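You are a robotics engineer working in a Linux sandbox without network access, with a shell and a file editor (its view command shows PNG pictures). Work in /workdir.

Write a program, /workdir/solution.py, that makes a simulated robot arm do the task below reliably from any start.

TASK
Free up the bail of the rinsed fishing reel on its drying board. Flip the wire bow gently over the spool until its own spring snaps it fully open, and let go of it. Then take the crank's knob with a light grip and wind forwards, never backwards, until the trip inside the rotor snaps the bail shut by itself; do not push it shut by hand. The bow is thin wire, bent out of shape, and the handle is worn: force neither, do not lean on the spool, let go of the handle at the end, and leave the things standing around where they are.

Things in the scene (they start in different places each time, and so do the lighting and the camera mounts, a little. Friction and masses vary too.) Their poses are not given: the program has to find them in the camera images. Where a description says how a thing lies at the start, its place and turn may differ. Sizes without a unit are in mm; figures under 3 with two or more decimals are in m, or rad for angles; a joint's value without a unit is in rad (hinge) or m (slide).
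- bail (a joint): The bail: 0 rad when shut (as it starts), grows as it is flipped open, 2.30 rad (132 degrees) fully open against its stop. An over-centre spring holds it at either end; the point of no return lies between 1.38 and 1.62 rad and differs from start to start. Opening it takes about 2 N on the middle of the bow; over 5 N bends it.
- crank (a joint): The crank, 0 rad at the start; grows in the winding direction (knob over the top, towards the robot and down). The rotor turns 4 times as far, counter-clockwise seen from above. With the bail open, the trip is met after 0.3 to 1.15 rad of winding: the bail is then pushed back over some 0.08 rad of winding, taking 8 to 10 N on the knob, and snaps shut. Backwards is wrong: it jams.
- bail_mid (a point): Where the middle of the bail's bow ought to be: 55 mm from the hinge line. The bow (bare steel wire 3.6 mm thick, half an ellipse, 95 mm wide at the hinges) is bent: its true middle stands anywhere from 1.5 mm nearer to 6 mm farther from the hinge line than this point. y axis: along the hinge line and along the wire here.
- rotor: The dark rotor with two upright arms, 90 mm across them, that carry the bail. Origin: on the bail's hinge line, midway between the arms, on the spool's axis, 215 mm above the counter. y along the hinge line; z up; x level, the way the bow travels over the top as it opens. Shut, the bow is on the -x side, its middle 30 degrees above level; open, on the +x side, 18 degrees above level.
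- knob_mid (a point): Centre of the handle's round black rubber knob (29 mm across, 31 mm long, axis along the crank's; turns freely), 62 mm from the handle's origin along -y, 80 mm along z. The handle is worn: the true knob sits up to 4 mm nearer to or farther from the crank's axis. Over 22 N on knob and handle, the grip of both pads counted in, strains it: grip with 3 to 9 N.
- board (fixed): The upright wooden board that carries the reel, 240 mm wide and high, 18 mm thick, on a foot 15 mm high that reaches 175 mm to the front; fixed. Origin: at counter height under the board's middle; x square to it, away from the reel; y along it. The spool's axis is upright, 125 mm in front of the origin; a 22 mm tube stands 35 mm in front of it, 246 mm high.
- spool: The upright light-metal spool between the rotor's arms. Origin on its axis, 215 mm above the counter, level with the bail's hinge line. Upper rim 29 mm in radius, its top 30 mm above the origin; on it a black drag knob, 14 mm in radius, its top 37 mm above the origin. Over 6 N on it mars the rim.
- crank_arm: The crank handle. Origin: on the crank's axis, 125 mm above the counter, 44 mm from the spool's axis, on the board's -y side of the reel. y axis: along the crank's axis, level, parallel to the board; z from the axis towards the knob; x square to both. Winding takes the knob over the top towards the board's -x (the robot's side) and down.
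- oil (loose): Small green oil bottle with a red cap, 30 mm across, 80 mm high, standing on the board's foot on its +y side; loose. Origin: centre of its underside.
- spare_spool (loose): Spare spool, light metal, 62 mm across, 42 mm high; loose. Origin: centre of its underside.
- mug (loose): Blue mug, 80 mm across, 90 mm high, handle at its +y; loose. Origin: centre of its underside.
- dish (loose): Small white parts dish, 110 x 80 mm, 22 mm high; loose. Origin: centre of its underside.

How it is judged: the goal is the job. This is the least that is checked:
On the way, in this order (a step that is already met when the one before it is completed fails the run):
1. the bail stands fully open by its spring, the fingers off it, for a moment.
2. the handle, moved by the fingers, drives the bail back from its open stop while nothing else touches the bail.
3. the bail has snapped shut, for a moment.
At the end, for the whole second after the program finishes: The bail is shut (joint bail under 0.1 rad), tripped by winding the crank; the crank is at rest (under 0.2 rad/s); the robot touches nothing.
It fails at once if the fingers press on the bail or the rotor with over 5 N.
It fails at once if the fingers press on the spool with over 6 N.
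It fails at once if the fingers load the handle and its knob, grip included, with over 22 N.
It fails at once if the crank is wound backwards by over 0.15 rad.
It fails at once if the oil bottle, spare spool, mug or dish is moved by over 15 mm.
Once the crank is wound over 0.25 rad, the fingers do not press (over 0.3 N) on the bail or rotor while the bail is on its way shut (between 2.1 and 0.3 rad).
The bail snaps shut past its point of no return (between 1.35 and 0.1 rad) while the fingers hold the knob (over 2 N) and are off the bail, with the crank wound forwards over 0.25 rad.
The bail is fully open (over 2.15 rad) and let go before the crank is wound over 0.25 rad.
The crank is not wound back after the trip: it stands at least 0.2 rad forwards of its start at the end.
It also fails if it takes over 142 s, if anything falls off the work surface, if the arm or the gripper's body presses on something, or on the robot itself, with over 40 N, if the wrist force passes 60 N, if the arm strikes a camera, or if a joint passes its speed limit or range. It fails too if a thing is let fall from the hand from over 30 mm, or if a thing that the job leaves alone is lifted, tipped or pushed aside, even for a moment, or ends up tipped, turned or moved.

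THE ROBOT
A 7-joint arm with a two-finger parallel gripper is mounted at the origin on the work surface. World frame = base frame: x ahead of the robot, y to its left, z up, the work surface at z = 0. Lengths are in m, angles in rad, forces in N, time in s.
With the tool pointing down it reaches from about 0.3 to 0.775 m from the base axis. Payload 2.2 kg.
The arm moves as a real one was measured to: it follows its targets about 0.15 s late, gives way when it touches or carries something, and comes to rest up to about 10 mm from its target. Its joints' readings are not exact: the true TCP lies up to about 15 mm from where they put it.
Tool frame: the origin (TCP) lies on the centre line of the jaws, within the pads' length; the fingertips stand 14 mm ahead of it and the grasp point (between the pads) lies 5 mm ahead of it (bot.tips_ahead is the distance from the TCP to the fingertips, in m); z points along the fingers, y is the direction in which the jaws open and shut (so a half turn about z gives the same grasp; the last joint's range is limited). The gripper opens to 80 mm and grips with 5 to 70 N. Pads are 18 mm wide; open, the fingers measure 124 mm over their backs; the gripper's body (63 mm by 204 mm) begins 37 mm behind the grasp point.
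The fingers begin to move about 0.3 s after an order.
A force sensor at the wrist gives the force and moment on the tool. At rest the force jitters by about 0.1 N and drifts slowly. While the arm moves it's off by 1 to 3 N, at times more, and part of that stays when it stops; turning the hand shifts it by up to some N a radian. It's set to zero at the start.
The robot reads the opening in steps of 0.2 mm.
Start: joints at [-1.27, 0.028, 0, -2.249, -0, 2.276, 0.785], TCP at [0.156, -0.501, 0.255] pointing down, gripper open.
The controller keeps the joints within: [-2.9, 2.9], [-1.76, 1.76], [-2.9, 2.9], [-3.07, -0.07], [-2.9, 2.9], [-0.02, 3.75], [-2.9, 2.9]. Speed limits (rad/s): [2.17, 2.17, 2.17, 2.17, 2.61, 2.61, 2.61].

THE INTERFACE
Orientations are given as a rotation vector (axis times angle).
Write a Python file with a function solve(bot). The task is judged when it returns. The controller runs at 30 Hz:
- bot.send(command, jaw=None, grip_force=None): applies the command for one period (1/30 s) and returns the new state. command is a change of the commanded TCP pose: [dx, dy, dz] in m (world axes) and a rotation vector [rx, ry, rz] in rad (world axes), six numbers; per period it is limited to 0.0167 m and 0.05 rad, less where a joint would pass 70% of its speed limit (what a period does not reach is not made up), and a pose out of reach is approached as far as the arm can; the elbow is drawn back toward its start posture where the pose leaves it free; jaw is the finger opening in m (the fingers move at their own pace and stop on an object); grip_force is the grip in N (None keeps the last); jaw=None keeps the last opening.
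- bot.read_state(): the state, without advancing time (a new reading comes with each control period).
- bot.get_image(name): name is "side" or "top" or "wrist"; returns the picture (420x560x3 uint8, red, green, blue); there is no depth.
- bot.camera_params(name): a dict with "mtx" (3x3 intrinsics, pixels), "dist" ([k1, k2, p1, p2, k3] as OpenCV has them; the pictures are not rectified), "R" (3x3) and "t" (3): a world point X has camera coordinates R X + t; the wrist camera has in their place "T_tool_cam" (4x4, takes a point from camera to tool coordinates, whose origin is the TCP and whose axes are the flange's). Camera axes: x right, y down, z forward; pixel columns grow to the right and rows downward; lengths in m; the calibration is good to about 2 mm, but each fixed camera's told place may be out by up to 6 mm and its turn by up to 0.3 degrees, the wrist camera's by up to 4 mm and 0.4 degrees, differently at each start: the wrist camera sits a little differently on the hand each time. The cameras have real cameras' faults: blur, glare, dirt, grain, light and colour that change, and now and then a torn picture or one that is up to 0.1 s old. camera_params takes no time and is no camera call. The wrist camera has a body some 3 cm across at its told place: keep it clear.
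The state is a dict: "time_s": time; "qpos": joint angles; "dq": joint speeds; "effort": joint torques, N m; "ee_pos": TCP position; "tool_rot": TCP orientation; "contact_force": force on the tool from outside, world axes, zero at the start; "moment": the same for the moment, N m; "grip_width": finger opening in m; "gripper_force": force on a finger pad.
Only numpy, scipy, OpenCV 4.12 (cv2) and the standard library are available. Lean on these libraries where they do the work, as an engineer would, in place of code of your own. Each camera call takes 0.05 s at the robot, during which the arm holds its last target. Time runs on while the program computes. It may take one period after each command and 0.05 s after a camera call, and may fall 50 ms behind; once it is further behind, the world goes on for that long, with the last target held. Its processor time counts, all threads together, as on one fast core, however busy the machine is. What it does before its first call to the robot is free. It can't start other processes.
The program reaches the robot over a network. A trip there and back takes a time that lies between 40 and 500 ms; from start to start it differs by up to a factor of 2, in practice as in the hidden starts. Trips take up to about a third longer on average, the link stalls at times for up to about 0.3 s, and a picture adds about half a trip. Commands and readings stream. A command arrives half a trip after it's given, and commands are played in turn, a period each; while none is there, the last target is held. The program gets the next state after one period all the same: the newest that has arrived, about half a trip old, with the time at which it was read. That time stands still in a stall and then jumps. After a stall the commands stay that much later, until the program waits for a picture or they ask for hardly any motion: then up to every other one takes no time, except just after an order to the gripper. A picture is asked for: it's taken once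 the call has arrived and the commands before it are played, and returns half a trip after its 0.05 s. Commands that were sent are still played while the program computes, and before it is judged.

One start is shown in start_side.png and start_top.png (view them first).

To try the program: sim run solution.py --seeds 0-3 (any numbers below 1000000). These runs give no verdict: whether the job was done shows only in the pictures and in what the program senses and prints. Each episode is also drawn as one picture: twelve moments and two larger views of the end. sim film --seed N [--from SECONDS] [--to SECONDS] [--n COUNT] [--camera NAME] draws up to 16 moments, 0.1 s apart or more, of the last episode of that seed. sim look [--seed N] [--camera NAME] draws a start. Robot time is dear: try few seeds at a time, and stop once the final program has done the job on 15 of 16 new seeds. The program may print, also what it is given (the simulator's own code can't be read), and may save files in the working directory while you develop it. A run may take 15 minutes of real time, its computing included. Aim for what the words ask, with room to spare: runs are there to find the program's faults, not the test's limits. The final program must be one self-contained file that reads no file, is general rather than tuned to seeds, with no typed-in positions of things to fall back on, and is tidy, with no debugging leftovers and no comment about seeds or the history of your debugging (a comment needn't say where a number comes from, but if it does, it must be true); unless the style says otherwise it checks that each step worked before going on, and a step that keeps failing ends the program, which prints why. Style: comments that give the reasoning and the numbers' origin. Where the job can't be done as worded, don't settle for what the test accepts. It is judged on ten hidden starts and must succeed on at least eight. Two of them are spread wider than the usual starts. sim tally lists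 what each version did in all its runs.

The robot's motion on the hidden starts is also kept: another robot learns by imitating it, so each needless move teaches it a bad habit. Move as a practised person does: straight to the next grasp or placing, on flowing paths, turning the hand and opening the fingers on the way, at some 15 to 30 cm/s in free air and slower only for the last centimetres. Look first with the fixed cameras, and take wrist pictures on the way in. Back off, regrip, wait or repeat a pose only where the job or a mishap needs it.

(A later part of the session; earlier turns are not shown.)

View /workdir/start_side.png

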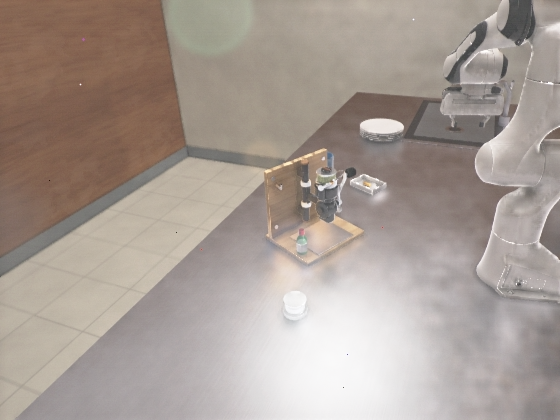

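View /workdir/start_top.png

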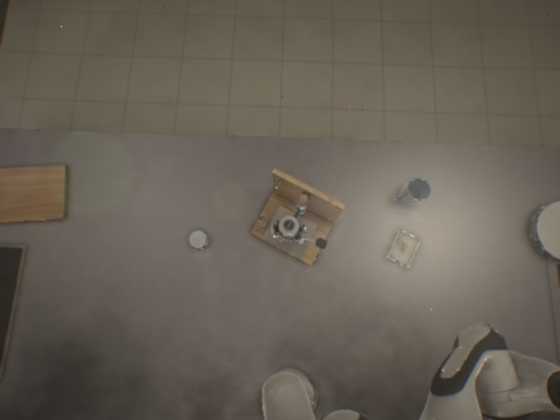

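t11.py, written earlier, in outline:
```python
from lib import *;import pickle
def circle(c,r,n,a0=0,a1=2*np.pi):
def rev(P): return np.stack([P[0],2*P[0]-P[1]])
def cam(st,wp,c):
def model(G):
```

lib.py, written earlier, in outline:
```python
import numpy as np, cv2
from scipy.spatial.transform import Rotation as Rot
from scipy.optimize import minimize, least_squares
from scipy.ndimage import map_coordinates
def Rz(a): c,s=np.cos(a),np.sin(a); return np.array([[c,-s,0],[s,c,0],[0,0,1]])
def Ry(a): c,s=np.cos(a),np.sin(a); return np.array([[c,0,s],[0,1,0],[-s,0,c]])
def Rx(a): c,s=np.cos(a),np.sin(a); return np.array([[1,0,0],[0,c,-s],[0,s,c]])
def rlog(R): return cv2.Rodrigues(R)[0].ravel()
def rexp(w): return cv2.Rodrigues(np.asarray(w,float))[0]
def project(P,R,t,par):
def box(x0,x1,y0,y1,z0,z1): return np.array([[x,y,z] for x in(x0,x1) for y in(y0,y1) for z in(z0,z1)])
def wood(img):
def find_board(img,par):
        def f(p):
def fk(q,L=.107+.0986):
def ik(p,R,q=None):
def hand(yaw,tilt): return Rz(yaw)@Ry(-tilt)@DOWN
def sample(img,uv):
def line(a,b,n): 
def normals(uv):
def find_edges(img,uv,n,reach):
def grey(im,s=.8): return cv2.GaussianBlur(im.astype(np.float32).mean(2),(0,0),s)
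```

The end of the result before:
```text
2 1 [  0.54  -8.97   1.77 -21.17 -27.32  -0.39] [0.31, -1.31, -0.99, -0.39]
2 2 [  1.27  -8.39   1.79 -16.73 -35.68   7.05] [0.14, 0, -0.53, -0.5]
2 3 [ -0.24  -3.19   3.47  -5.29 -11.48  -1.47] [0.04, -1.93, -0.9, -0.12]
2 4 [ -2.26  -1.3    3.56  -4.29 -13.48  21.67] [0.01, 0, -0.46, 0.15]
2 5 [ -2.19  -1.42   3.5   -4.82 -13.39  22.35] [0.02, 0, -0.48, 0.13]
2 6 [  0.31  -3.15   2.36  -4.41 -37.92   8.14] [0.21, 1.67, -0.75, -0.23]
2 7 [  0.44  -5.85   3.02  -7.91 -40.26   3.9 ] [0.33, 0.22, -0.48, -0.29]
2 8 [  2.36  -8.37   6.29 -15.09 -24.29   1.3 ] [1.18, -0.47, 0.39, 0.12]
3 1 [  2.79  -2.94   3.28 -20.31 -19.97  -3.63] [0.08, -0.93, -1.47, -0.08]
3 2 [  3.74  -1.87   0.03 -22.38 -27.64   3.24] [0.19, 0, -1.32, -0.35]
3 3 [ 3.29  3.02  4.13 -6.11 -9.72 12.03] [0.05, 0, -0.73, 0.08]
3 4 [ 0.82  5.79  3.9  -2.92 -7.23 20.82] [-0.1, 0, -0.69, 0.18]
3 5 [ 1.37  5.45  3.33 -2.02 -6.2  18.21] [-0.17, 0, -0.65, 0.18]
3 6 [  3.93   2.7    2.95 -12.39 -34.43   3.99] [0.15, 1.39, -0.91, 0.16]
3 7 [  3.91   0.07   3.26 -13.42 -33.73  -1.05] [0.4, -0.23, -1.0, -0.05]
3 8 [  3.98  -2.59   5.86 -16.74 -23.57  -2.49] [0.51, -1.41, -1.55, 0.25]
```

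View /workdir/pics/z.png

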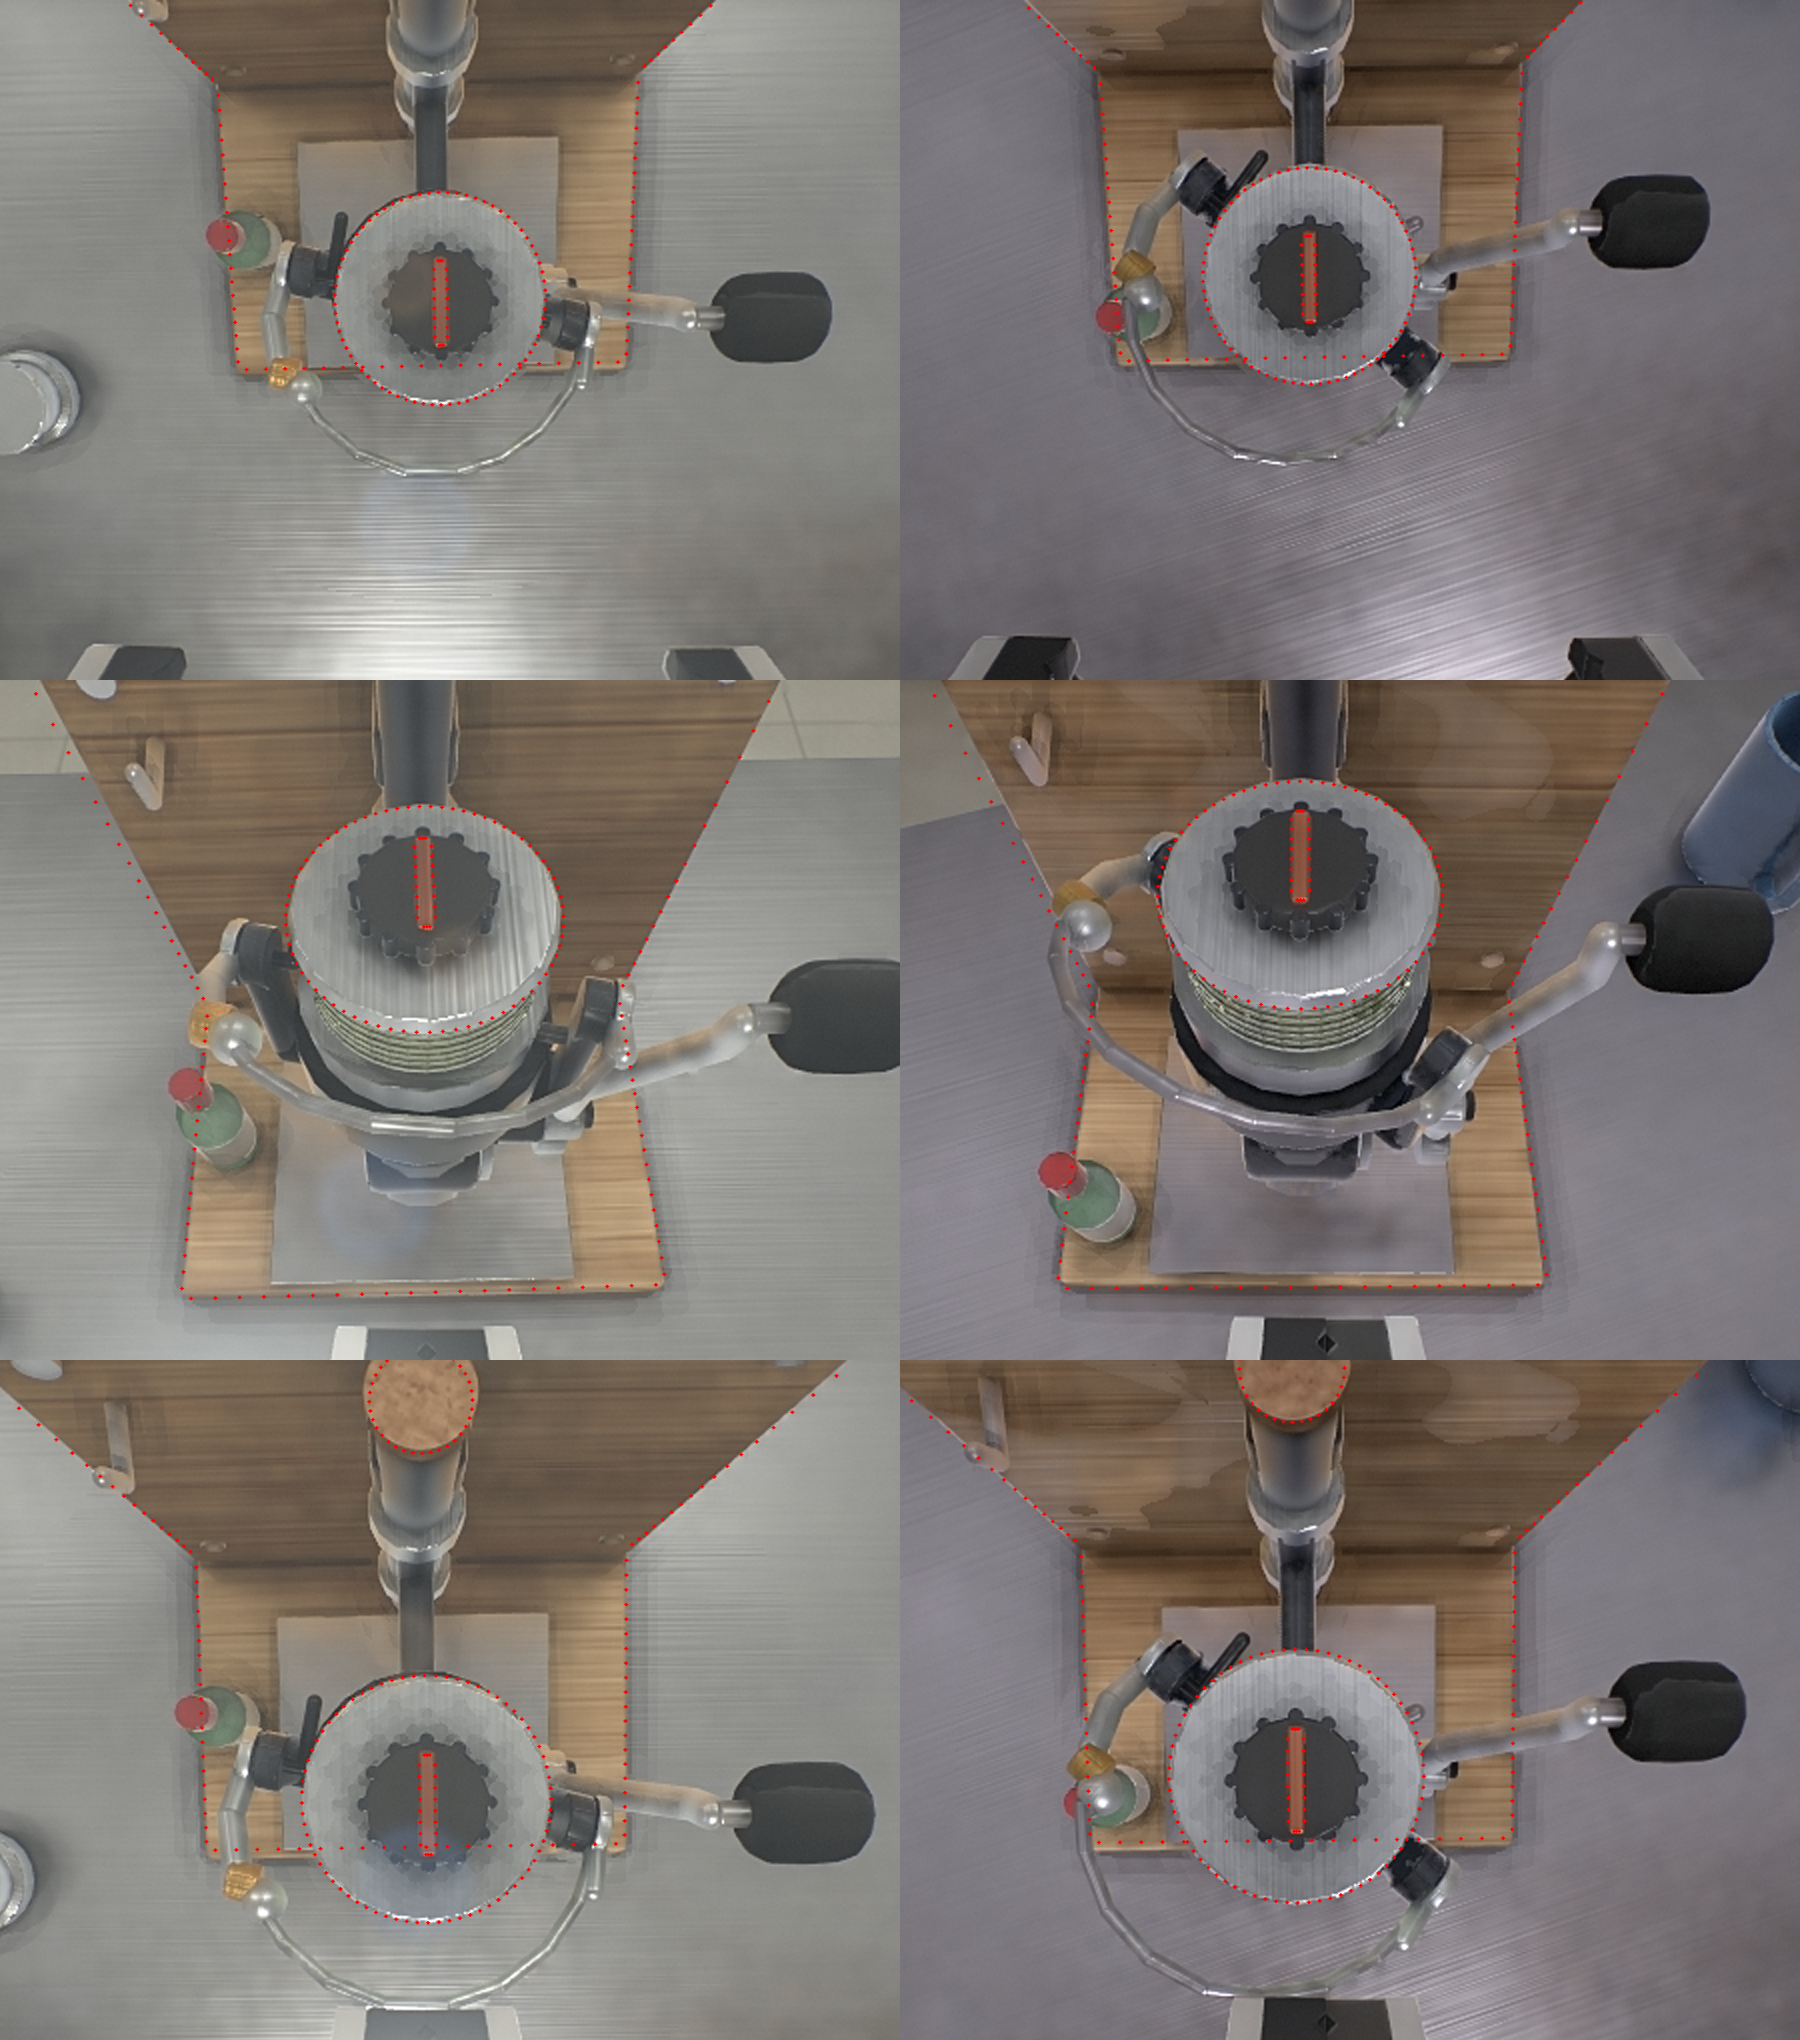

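```bash
cd /workdir; cat > t12.py <<'E'
from t11 import *
import sys
names='rr rh cr cz bl bw bz fx fy by bx fz'.split()
G0=np.array([29,1,12,32,11,1.5,39,-51,122,120,116,-200.])
def model(G,o):
    rr,rh,cr,cz,bl,bw,bz,fx,fy,by,bx,fz=G/1e3
    rim=circle([0,0,0],rr,72);v=o-rim;v/=np.linalg.norm(v,axis=-1,keepdims=True)
    side=(v[...,:2]*rim[...,:2]).sum(-1)/rr
    rim[...,2]=.030-rh*(1+np.tanh(side*5))
    return [rim,circle([.09,0,cz],cr,36),
     np.concatenate([line([-bl*.8,-bw,bz],[bl*.8,-bw,bz],8),line([bl*.8,bw,bz],[-bl*.8,bw,bz],8),line([bl,-bw/3,bz],[bl,bw/3,bz],3),line([-bl,bw/3,bz],[-bl,-bw/3,bz],3)],1),
     np.concatenate([line([-.045,-fy,fz],[.11,-fy,fz],20),line([.11,fy,fz],[-.045,fy,fz],20),line([bx,-by,-.19],[bx,-by,.02],20),line([bx,by,.02],[bx,by,-.19],20),line([fx,.115,fz-.015*(o[0]<-.05)],[fx,-.115,fz-.015*(o[0]<-.05)],20)],1)]
D={s:pickle.load(open(f'data/p{s}.pkl','rb')) for s in(2,3)};wp=D[2]['wp'];T=wp['T_tool_cam']
views=[(s,k) for s in(2,3) for k in range(1,12)]
I={}
for s,k in views:
    im=D[s]['pics'][k][0];f=cv2.GaussianBlur(im.astype(np.float32),(0,0),.8);I[s,k]=(f,f,f,-300*wood(im))
def geom(x,s,k):
    G=x[:12];y=x[12:44].reshape(2,16)[s-2]/1e3;sh=x[44:50]/1e3;pv=x[50:].reshape(-1,6)[views.index((s,k))]/1e3
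    p,R,J=fk(D[s]['pics'][k][1]['qpos']+y[4:11]);R=R@rexp(np.r_[y[11:14]]+sh[3:])
    p0,R0,_=fk(D[s]['pics'][k][1]['qpos']+y[4:11])
    o=p+R0@(T[:3,3]+C[s]+sh[:3]);Rw=R@T[:3,:3]
    B=rexp(pv[3:])@Rz(D[s]['b'][2]+y[3]);S=D[s]['S']+[y[0],y[1],0]+pv[:3]
    return [project(P@B.T+S-o,Rw.T,0,wp) for P in model(G,B.T@(o-S))]
x=np.r_[G0,np.zeros(38+6*len(views))]
init={2:[1,-5,3],3:[3,2,3]}
for i,(s,k) in enumerate(views): x[50+6*i:56+6*i]=init[s]+[-10,-20,5]
from scipy.sparse import lil_matrix
for reach,pvs in((14,5),(8,3),(5,1),(3,.5),(2,.3),(2,.3)):
    E={}
    for v in views:
        e=[]
        for j,(uv,im) in enumerate(zip(geom(x,*v),I[v])):
            n=-normals(uv);of,stn=find_edges(im,uv[0],n,reach);w=stn/(stn+3)
            if v[1]>8 and j<3: w*=0
            e.append((uv[0]+of[:,None]*n,n,w))
        E[v]=[np.concatenate(a) for a in zip(*e)]
    def res(x):
        return np.concatenate([((np.concatenate(geom(x,*v),1)[0]-E[v][0])*E[v][1]).sum(1)*E[v][2] for v in views]+[(x[:12]-G0)/np.array([.1,1,1,2,1,1,2,3,3,.5,.5,.5]),(x[12:44].reshape(2,16)/np.r_[30,30,30,50,[15]*7,4,4,4,1,1]).ravel(),x[44:50]/[2,2,2,4,4,4],(x[50:].reshape(-1,6)/pvs/[1,1,1,3,3,3]).ravel()*2])
    m=len(E[views[0]][2]);sp=lil_matrix((len(res(x)),len(x)),dtype=int);N=m*len(views)
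    sp[:N,:50]=1
    for i in range(len(views)): sp[i*m:(i+1)*m,50+6*i:56+6*i]=1
    for i in range(len(x)): sp[N+i,i]=1
    from scipy.optimize._numdiff import approx_derivative,group_columns
    gp=group_columns(sp)
    for it in range(3):
        r=res(x);J=approx_derivative(res,x,method='2-point',abs_step=1e-3,sparsity=(sp,gp)).toarray();w=np.r_[1/(1+(r[:N]/(reach/4))**2),np.ones(len(x))]
        x=x-np.linalg.solve(J.T@(J*w[:,None]),J.T@(r*w))
print(dict(zip(names,x[:12].round(2))));print(x[12:44].reshape(2,16));print(x[44:50]);print(np.c_[views,x[50:].reshape(-1,6),np.median(abs(r[:N]).reshape(-1,m),1)])
out=[]
for s,k in((2,2),(2,4),(2,9),(3,1),(3,4),(3,11)):
    v=cv2.resize(D[s]['pics'][k][0][:,:,::-1],None,fx=2,fy=2,interpolation=cv2.INTER_CUBIC)
    for q in np.concatenate(geom(x,s,k),1)[0]:
        if abs(q).max()<1e4: cv2.circle(v,tuple(np.round((q*2+.5)*8).astype(int)),10,(0,0,255),-1,cv2.LINE_AA,3)
    out.append(v[:680,50:950])
cv2.imwrite('pics/z.png',np.hstack([np.vstack(out[:3]),np.vstack(out[3:])]))
E
time python3 t12.py
```

View /workdir/pics/z.png

```text
{'rr': np.float64(28.51), 'rh': np.float64(1.61), 'cr': np.float64(12.59), 'cz': np.float64(33.18), 'bl': np.float64(11.26), 'bw': np.float64(1.44), 'bz': np.float64(38.71), 'fx': np.float64(-50.84), 'fy': np.float64(120.27), 'by': np.float64(118.97), 'bx': np.float64(117.78), 'fz': np.float64(-200.55)}
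[[-2.95 -0.19  0.    9.05 -0.87  7.72 10.64 -0.03 19.09 -3.77 -6.08  1.97 -2.66 -1.21  0.    0.  ]
 [ 0.83  4.29  0.   -2.99 -0.31  5.59  8.62 -1.96 18.51 -4.31 -4.9  -3.43 -0.38  0.26  0.    0.  ]]
[ 1.08  0.38  0.34 -1.46 -3.04 -0.95]
[[ 2.    1.   -0.17 -0.01 -0.02 -0.14  0.12 -0.14  0.3 ]
 [ 2.    2.    0.06  0.03 -0.03 -0.06 -0.02  0.08  0.13]
 [ 2.    3.   -0.01 -0.07 -0.05 -0.18  0.03 -0.1   0.1 ]
 [ 2.    4.    0.09 -0.04  0.03  0.1  -0.1   0.01  0.13]
 [ 2.    5.    0.04 -0.07  0.02  0.08 -0.06 -0.04  0.12]
 [ 2.    6.   -0.15  0.12 -0.09  0.18 -0.07  0.04  0.17]
 [ 2.    7.    0.03  0.12  0.04  0.16 -0.06  0.08  0.14]
 [ 2.    8.    0.05 -0.05  0.06 -0.11 -0.04 -0.01  0.26]
 [ 2.    9.    0.01 -0.01  0.01 -0.02 -0.03  0.    0.  ]
 [ 2.   10.    0.02 -0.    0.    0.01 -0.05  0.04  0.  ]
 [ 2.   11.    0.03 -0.01  0.   -0.01 -0.06  0.03  0.  ]
 [ 3.    1.   -0.16  0.04 -0.02 -0.09  0.17 -0.12  0.27]
 [ 3.    2.    0.04  0.08 -0.04 -0.06  0.02  0.05  0.12]
 [ 3.    3.    0.09 -0.05  0.05 -0.1   0.07 -0.05  0.16]
 [ 3.    4.   -0.05 -0.01 -0.    0.11 -0.01  0.01  0.16]
 [ 3.    5.   -0.05 -0.09  0.    0.11 -0.11 -0.07  0.17]
 [ 3.    6.   -0.04  0.08 -0.03  0.11 -0.05  0.    0.25]
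 [ 3.    7.    0.14  0.13  0.03  0.15 -0.05  0.08  0.27]
 [ 3.    8.    0.04 -0.11  0.03  0.04 -0.05  0.07  0.28]
 [ 3.    9.   -0.   -0.03  0.01 -0.06  0.01  0.01  0.  ]
 [ 3.   10.   -0.    0.   -0.    0.01  0.    0.01  0.  ]
 [ 3.   11.   -0.01 -0.04 -0.   -0.05  0.01  0.02  0.  ]]

real	0m17.185s
user	0m22.947s
sys	0m0.191s
```

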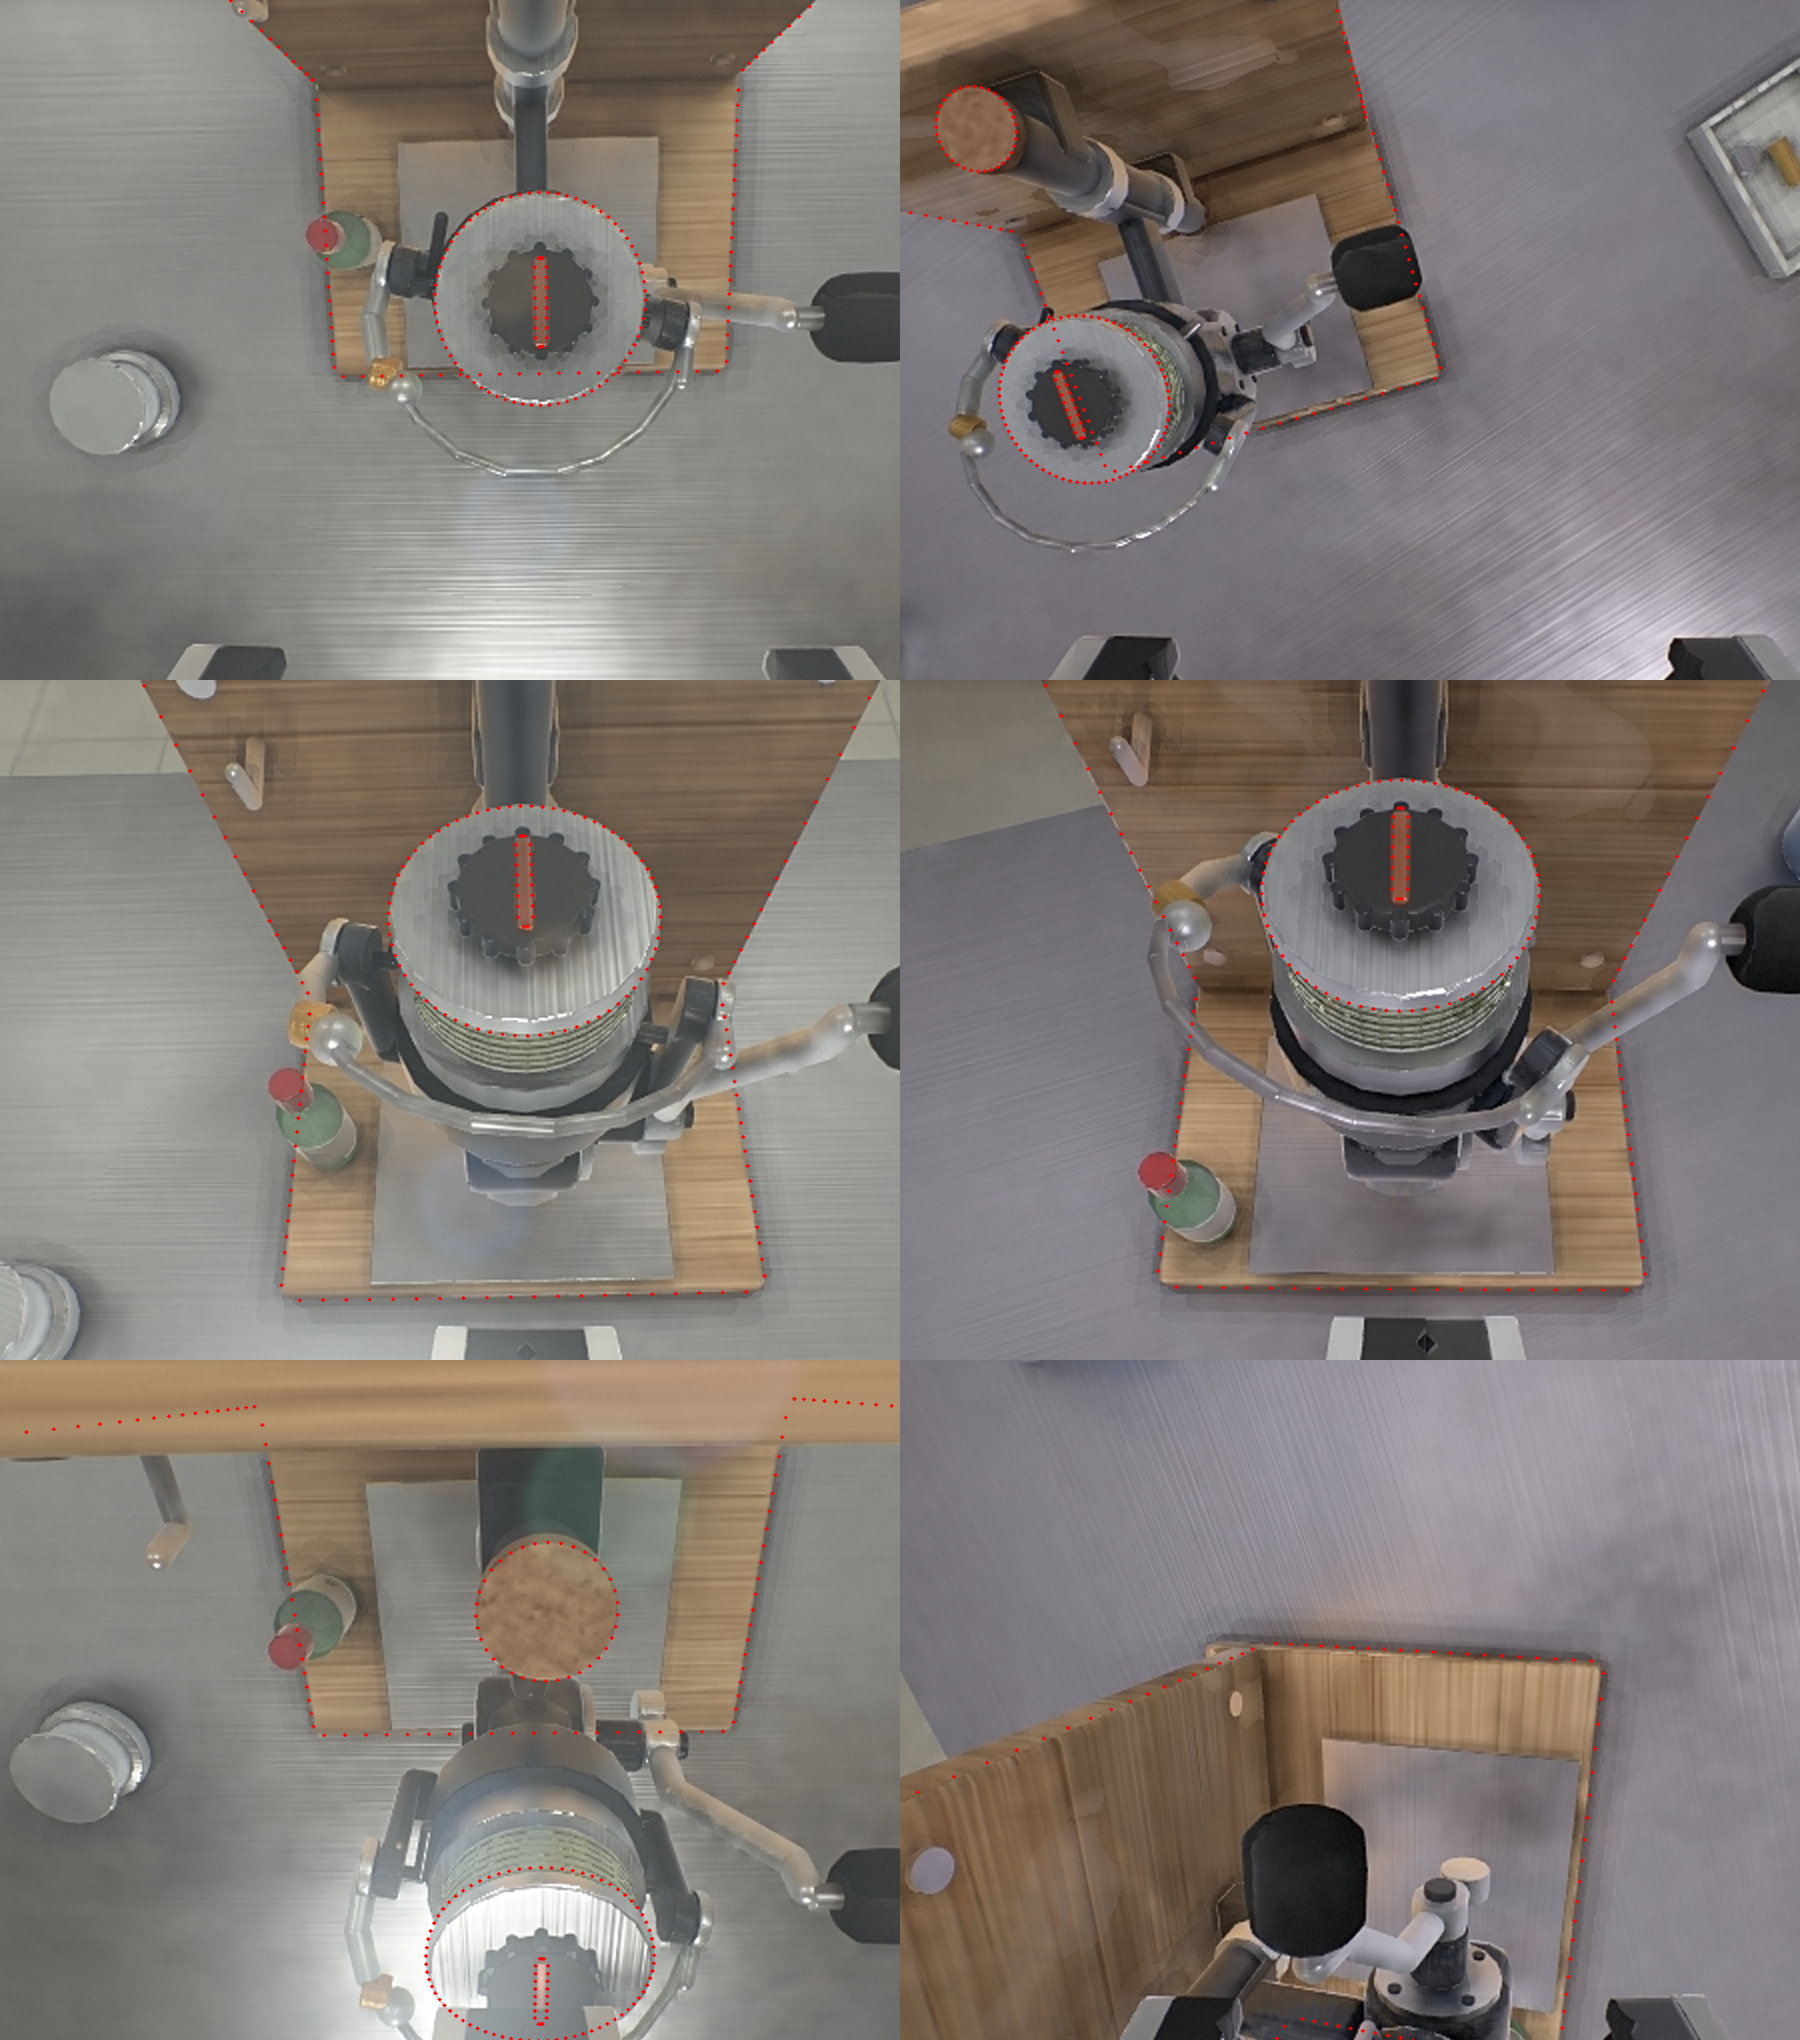

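```bash
cd /workdir; cat >> t12.py <<'E'
def pose(s,k):
    y=x[12:44].reshape(2,16)[s-2]/1e3;sh=x[44:50]/1e3
    p,R,J=fk(D[s]['pics'][k][1]['qpos']+y[4:11]);o=p+R@(T[:3,3]+C[s]+sh[:3]);Rw=R@rexp(y[11:14]+sh[3:])@T[:3,:3]
    B=Rz(D[s]['b'][2]+y[3]);S=D[s]['S']+[y[0],y[1],0]
    return B.T@(o-S),B.T@Rw
pickle.dump({v:(D[v[0]]['pics'][v[1]][0],)+pose(*v) for v in views}|{'wp':wp},open('data/poses.pkl','wb'))
E
python3 t12.py >/dev/null; cat > t13.py <<'E'
from lib import *;import pickle
V=pickle.load(open('data/poses.pkl','rb'));wp=V['wp'];out=[]
for s,yaw in((2,-.22),(3,-.72)):
    row=[]
    for k in(2,3,7):
        im,o,R=V[s,k];A=Rz(yaw)@Ry(np.pi/6)
        y,r=np.meshgrid(.06-np.arange(720)/6000,-.015+np.arange(510)/6000)
        v=sample(im,project(np.stack([-r,y,0*r],-1)@A.T-o,R.T,0,wp))[:,:,::-1].copy()
        for a in np.arange(13)*np.pi/12: cv2.circle(v,(int((60-47.5*np.cos(a))*6),int((15+55*np.sin(a))*6)),2,(0,0,255),-1)
        cv2.line(v,(0,90),(720,90),(0,255,0))
        for g in range(-50,51,10): cv2.putText(v,str(g),((60-g)*6-8,12),0,.4,(0,0,255));cv2.putText(v,str(g+10),(0,(25+g)*6+4),0,.4,(0,0,255))
        row.append(v)
    out.append(np.hstack(row))
row=[]
for s,k in((2,2),(2,3),(2,7),(3,2),(3,3),(3,7)):
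    im,o,R=V[s,k];y,x=np.meshgrid(-.075-np.arange(360)/6000,(.02 if s==2 else .045)-np.arange(360)/6000)
    v=sample(im,project(np.stack([x,y,0*x-(.01 if s==2 else .012)],-1)-o,R.T,0,wp))[:,:,::-1].copy()
    for g in range(80,135,10): cv2.line(v,((g-75)*6,0),((g-75)*6,40),(0,0,255));cv2.putText(v,str(g),((g-75)*6,12),0,.4,(0,0,255))
    row.append(v)
out.append(np.hstack(row))
cv2.imwrite('pics/z.png',np.vstack(out))
E
python3 t13.py
```

View /workdir/pics/z.png

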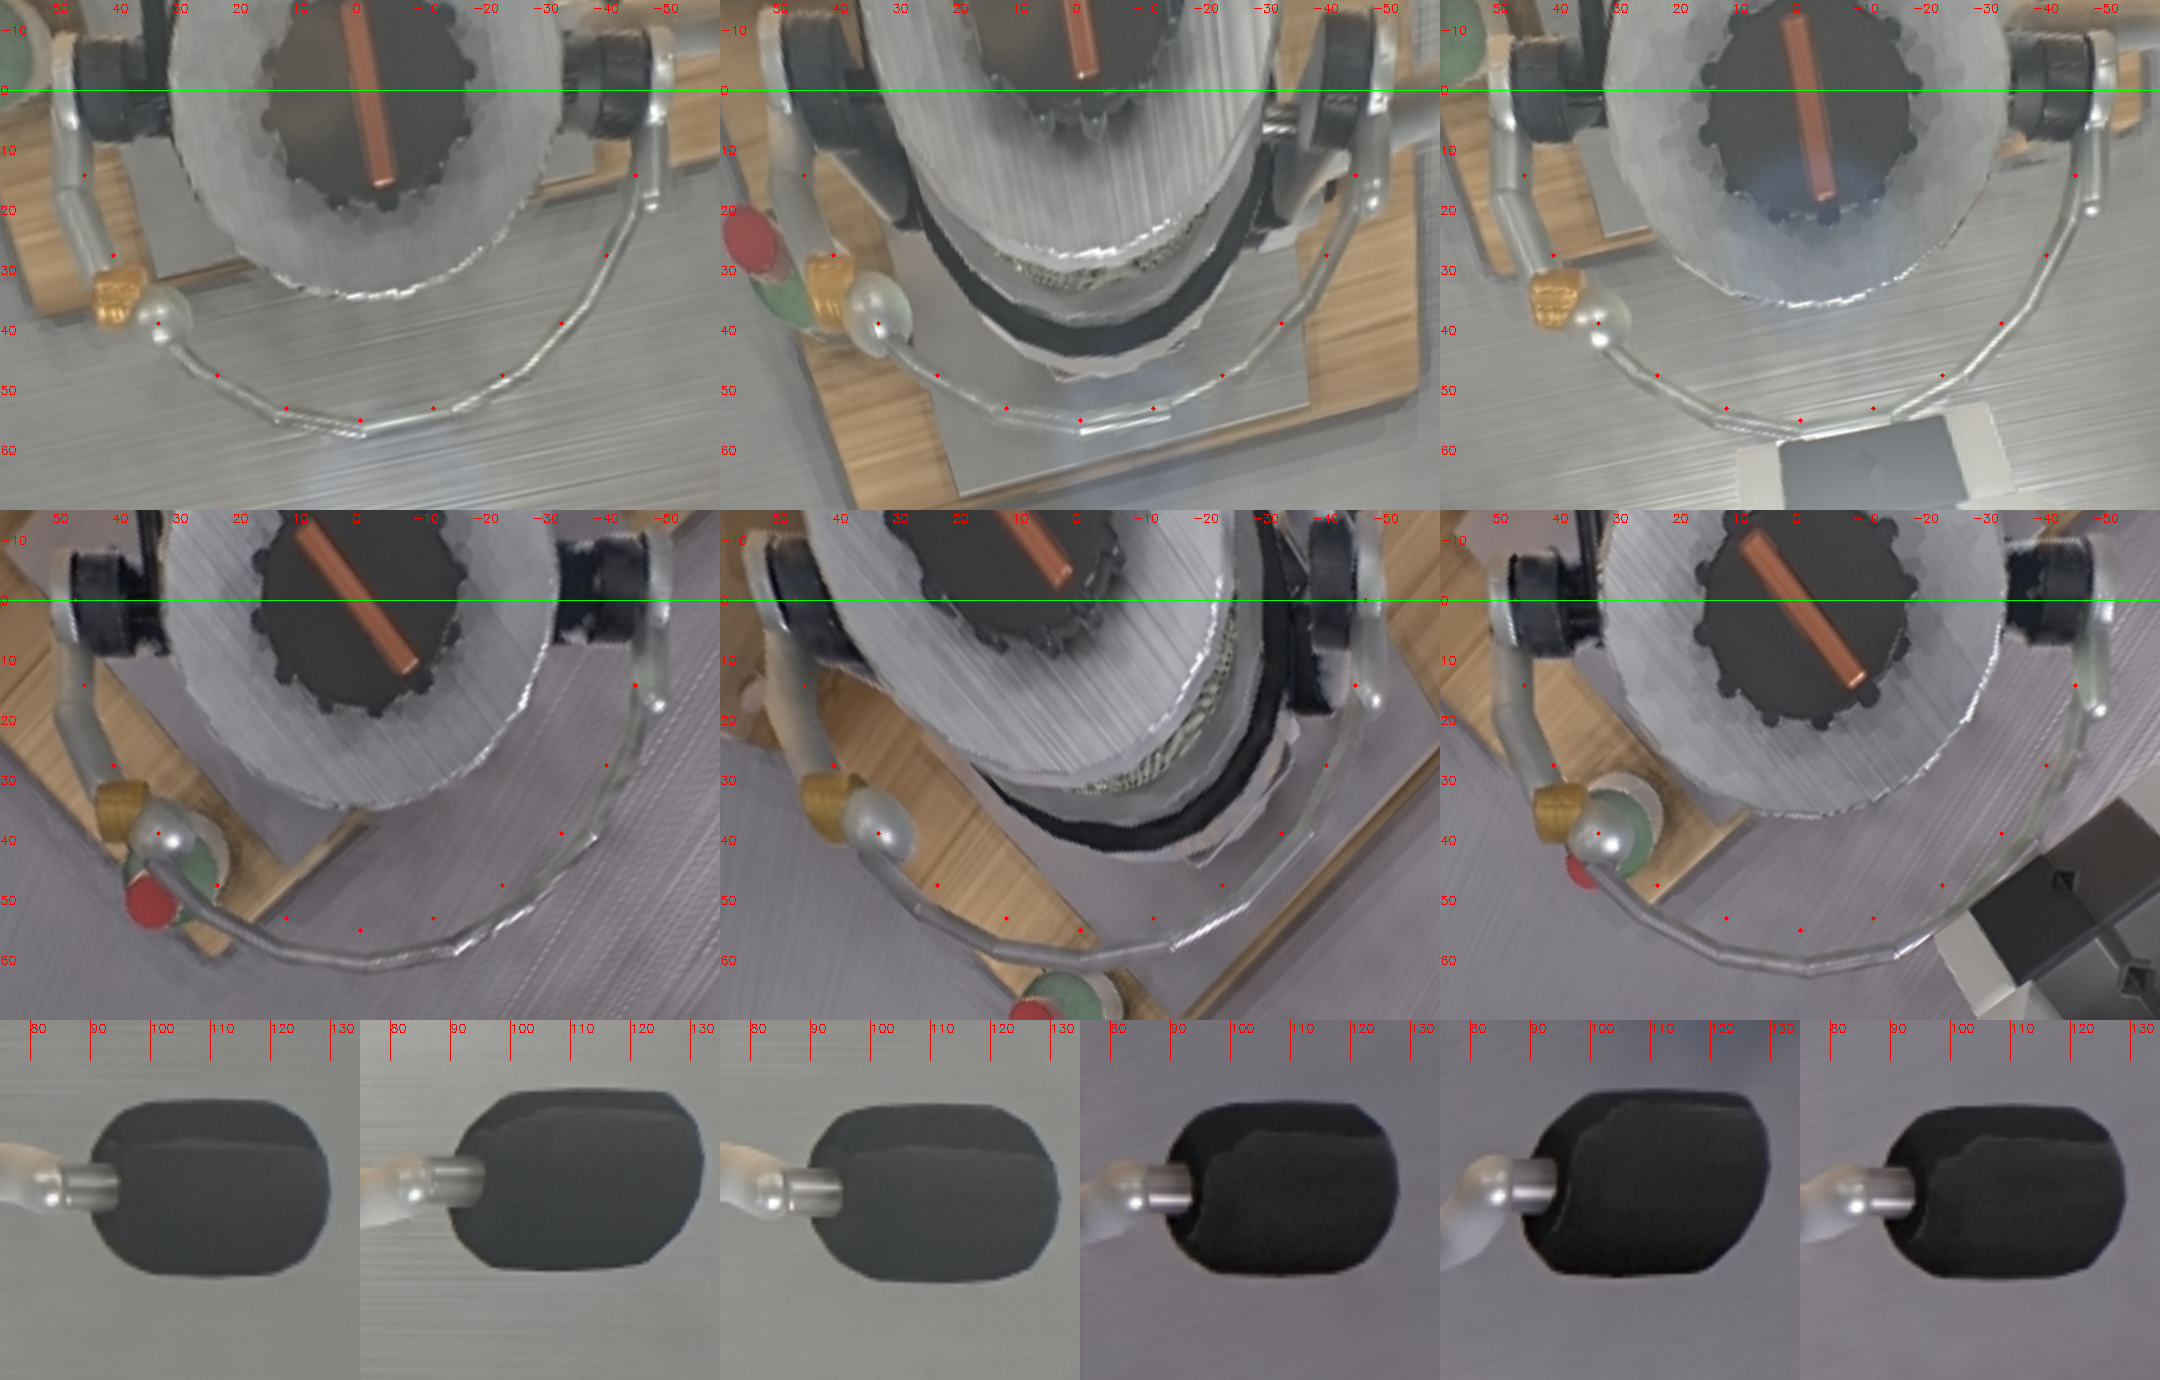

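```bash
cd /workdir; cat > t14.py <<'E'
from lib import *;import pickle
np.set_printoptions(precision=2,suppress=True,linewidth=170)
V=pickle.load(open('data/poses.pkl','rb'));wp=V['wp']
a=np.arange(32)*np.pi/16
def rings(g): return np.vstack([np.c_[r*np.cos(a),y+0*a,r*np.sin(a)] for y,r in g.reshape(-1,2)])/1e3
g=np.array([15.5,9,8,14.5,-8,14.5,-15.5,10.]);c=np.array([[-10,-106,-8],[15,-106,-10.]])
views=[(s,k) for s in(2,3) for k in range(1,12)]
for reach in(16,8,4,3,2,2):
    E=[]
    for s,k in views:
        im,o,R=V[s,k];uv=project(rings(g)+c[s-2]/1e3-o,R.T,0,wp);h=cv2.convexHull(uv.astype(np.float32),returnPoints=False).ravel();h=np.r_[h,h[0]]
        L=np.r_[0,np.linalg.norm(np.diff(uv[h],axis=0),axis=1).cumsum()];u=np.interp(np.arange(48)/48*L[-1],L,np.arange(len(h)));i=u.astype(int);f=(u-i)[:,None]
        n=normals(np.stack([uv[h[i]],uv[h[i+1]]]));p=uv[h[i]]*(1-f)+uv[h[i+1]]*f
        of,st=find_edges(grey(im),p,n,reach);E.append((h[i],h[i+1],f,p+of[:,None]*n,n,st/(st+3)))
    def res(x):
        P=rings(x[:8]);out=[]
        for (s,k),(i,j,f,m,n,w) in zip(views,E):
            im,o,R=V[s,k];out.append(((project(P[i]*(1-f)+P[j]*f+x[8:].reshape(2,3)[s-2]/1e3-o,R.T,0,wp)-m)*n).sum(1)*w)
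        return np.concatenate(out+[[(x[0]+x[6])*10],(x[:8]-g)*.1])
    r=least_squares(res,np.r_[g,c.ravel()],loss='cauchy',f_scale=reach/4);g=r.x[:8];c=r.x[8:].reshape(2,3)
print(g,c,np.hypot(c[:,0],c[:,2]+90),np.arctan2(-c[:,0],c[:,2]+90),np.median(abs(r.fun[:-9].reshape(-1,48)),1))
E
python3 t14.py
python3 - <<'E'
import sys;sys.path.insert(0,'/workdir')
from lib import *
np.set_printoptions(precision=2,suppress=True,linewidth=170)
w=np.array([0,0,.025,.36,.05,0,0])
def run(q,p1,R1,n):
    p0,R0,_=fk(q);dw=rlog(R1@R0.T);Q=[]
    for u in np.linspace(0,1,n):
        p,R,J=fk(q);e=np.r_[p0+u*(p1-p0)-p,rlog(rexp(u*dw)@R0@R.T)];Ji=J.T@np.linalg.inv(J@J.T+1e-5*np.eye(6))
        q=q+Ji@e+(np.eye(7)-Ji@J)@(w*(Q0-q));Q.append(q)
    return q
for sp in([.40,0],[.44,.2],[.53,.05],[.64,-.1]):
  for psi in(-.9,-.2,.6):
    S=np.r_[sp,.215];q=run(Q0,S+Rz(psi)@[-.06,0,.1],hand(psi,.3),80)
    for dl in(-.7,.3):
        qa=run(q,S+Rz(psi+dl)@[-.057,0,.025],hand(psi+dl,.55),50);qb=run(qa,S+Rz(psi+dl)@[.02,0,.06],hand(psi+dl,-.1),90)
        print(sp,psi,dl,qa,qb)
    H=lambda b,g:Rz(psi)@Ry(-b)@Rx(g)@DOWN@Rz(-np.pi/2)
    qa=run(qb,S+Rz(psi)@[0,-.106,-.01],H(.3,.35),60);qb=run(qa,S+Rz(psi)@[-.08,-.106,-.09],H(.5,.35),90);print('   knob',qa,qb)
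print(H(0,.35).T@Rz(psi))
E
```

```text
[ 14.36   9.92   9.41  14.05 -10.89  14.04 -14.36  11.04] [[  -8.23 -105.88   -4.87]
 [  16.04 -105.86   -9.26]] [85.53 82.32] [ 0.1 -0.2] [0.38 0.67 0.38 0.38 0.29 0.42 0.26 0.45 0.34 0.33 0.32 0.33 0.82 0.31 0.68 0.84 0.25 0.19 0.6  0.54 0.95 0.99]
[0.4, 0] -0.9 -0.7 [-0.71 -0.35  1.03 -2.55 -0.27  2.18  2.83] [-0.16 -0.37  0.08 -2.62  0.16  2.24  2.19]
[0.4, 0] -0.9 0.3 [-0.3  -0.69  0.59 -3.06 -0.14  2.84  1.76] [-0.04 -0.28 -0.   -2.51  0.06  2.15  1.3 ]
   knob [-0.06 -0.61 -0.37 -3.2  -0.37  3.04  0.01] [-0.26  0.15  0.57 -3.31  0.49  4.04 -0.11]
[0.4, 0] -0.2 -0.7 [-0.52 -0.72  0.93 -2.93  0.09  2.65  1.94] [-0.16 -0.3   0.1  -2.54  0.12  2.17  1.54]
[0.4, 0] -0.2 0.3 [ 0.04 -0.67  0.01 -3.17  0.33  3.05  0.42] [-0.09 -0.26  0.1  -2.49  0.02  2.13  0.68]
   knob [ 0.31 -0.39 -0.7  -2.86  0.4   2.75 -1.37] [ 0.89 -0.72 -1.34 -3.11  0.9   3.41 -2.13]
[0.4, 0] 0.6 -0.7 [-0.14 -0.67  0.43 -3.15  0.63  3.03  0.55] [-0.21 -0.26  0.2  -2.49  0.07  2.13  0.82]
[0.4, 0] 0.6 0.3 [ 0.03 -0.5  -0.29 -2.89  0.67  2.54 -0.89] [-0.09 -0.3   0.15 -2.54 -0.04  2.17 -0.04]
   knob [-0.03  0.03 -0.28 -2.4   0.58  2.22 -2.16] [-0.41  0.11 -0.08 -2.55  0.89  2.33 -2.7 ]
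[0.44, 0.2] -0.9 -0.7 [-0.05  0.28  0.77 -2.03 -0.59  1.76  3.37] [ 0.26 -0.16  0.1  -2.42  0.15  2.29  2.65]
[0.44, 0.2] -0.9 0.3 [-0.29 -0.3   0.95 -2.61 -0.51  2.55  2.45] [ 0.18 -0.06  0.18 -2.29  0.11  2.17  1.68]
   knob [ 0.11 -0.37  0.19 -2.98 -0.64  3.03  0.98] [-0.76 -0.6   1.46 -2.95 -0.85  3.26  1.67]
[0.44, 0.2] -0.2 -0.7 [-0.65 -0.29  1.33 -2.45 -0.39  2.35  2.63] [ 0.03 -0.09  0.32 -2.32  0.15  2.2   1.95]
[0.44, 0.2] -0.2 0.3 [-0.09 -0.38  0.62 -2.9  -0.15  3.08  1.38] [ 0.29 -0.02  0.11 -2.23  0.04  2.11  1.07]
   knob [ 0.79 -0.25 -0.54 -2.83  0.55  3.01 -0.93] [ 2.11 -0.62 -1.75 -3.05  0.61  3.94 -1.14]
[0.44, 0.2] 0.6 -0.7 [-0.31 -0.47  0.94 -2.85  0.04  2.98  1.51] [ 0.16 -0.03  0.23 -2.24  0.06  2.12  1.24]
[0.44, 0.2] 0.6 0.3 [ 0.65 -0.32 -0.24 -2.8   0.85  2.9  -0.51] [ 0.42 -0.02  0.04 -2.24 -0.05  2.12  0.37]
   knob [ 0.26  0.07 -0.13 -2.37  0.72  2.41 -1.86] [ 0.03  0.1   0.04 -2.6   1.27  2.56 -2.55]
[0.53, 0.05] -0.9 -0.7 [-0.08  0.23  0.46 -2.04 -0.65  1.93  3.1 ] [-0.    0.01  0.04 -2.21  0.13  2.23  2.34]
[0.53, 0.05] -0.9 0.3 [-0.44 -0.16  0.63 -2.58 -0.8   2.73  2.3 ] [-0.1   0.1   0.16 -2.08  0.05  2.1   1.41]
   knob [ 0.09 -0.16 -0.15 -2.83 -0.08  3.14  0.08] [-1.63 -0.46  1.85 -2.97 -0.21  3.64  0.61]
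[0.53, 0.05] -0.2 -0.7 [-0.54 -0.07  0.82 -2.45 -0.78  2.47  2.58] [-0.16  0.08  0.2  -2.11  0.08  2.13  1.69]
[0.53, 0.05] -0.2 0.3 [ 0.06 -0.17  0.07 -2.78  0.14  3.16  0.67] [ 0.06  0.13  0.04 -2.04 -0.01  2.07  0.78]
   knob [-0.07  0.02 -0.05 -2.48  0.83  2.7  -1.49] [-0.07  0.08  0.04 -2.62  1.94  2.86 -2.59]
[0.53, 0.05] 0.6 -0.7 [-0.54 -0.22  0.69 -2.77 -0.07  3.13  1.13] [-0.1   0.13  0.19 -2.05 -0.01  2.07  0.98]
[0.53, 0.05] 0.6 0.3 [ 0.08 -0.1  -0.13 -2.52  0.89  2.58 -0.9 ] [ 0.13  0.09  0.01 -2.09 -0.08  2.11  0.07]
   knob [-0.31  0.32  0.15 -2.01  0.52  2.21 -1.94] [-0.73  0.36  0.46 -2.26  0.75  2.46 -2.4 ]
[0.64, -0.1] -0.9 -0.7 [ 0.1   0.42 -0.04 -1.77 -0.61  2.05  2.77] [-0.15  0.37 -0.07 -1.71  0.14  2.06  2.11]
[0.64, -0.1] -0.9 0.3 [-0.2   0.14  0.07 -2.28 -0.86  2.82  2.01] [-0.2   0.46  0.03 -1.55  0.03  1.93  1.2 ]
   knob [-0.59  0.18  0.32 -2.38  0.38  2.98 -0.58] [-0.28  0.32  0.14 -2.63  0.24  3.56 -0.38]
[0.64, -0.1] -0.2 -0.7 [-0.08  0.18  0.03 -2.18 -0.85  2.58  2.32] [-0.19  0.44 -0.   -1.59  0.07  1.95  1.46]
[0.64, -0.1] -0.2 0.3 [-0.49  0.13  0.36 -2.36  0.58  2.99 -0.01] [-0.18  0.47  0.05 -1.54 -0.05  1.91  0.57]
   knob [-0.78  0.41  0.43 -1.97  0.41  2.53 -1.36] [-1.35  0.6   0.97 -2.37  0.31  3.08 -1.55]
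[0.64, -0.1] 0.6 -0.7 [-0.27  0.12  0.12 -2.41  0.15  3.08  0.59] [-0.17  0.47  0.02 -1.53 -0.01  1.91  0.74]
[0.64, -0.1] 0.6 0.3 [-0.65  0.28  0.34 -2.04  0.64  2.39 -0.91] [-0.19  0.41  0.1  -1.64 -0.14  1.99 -0.15]
   knob [-0.64  0.81  0.41 -1.27  0.16  1.91 -1.84] [-0.97  0.81  0.6  -1.63  0.21  2.21 -2.12]
[[ 0.    0.94  0.34]
 [ 1.    0.   -0.  ]
 [-0.    0.34 -0.94]]
```

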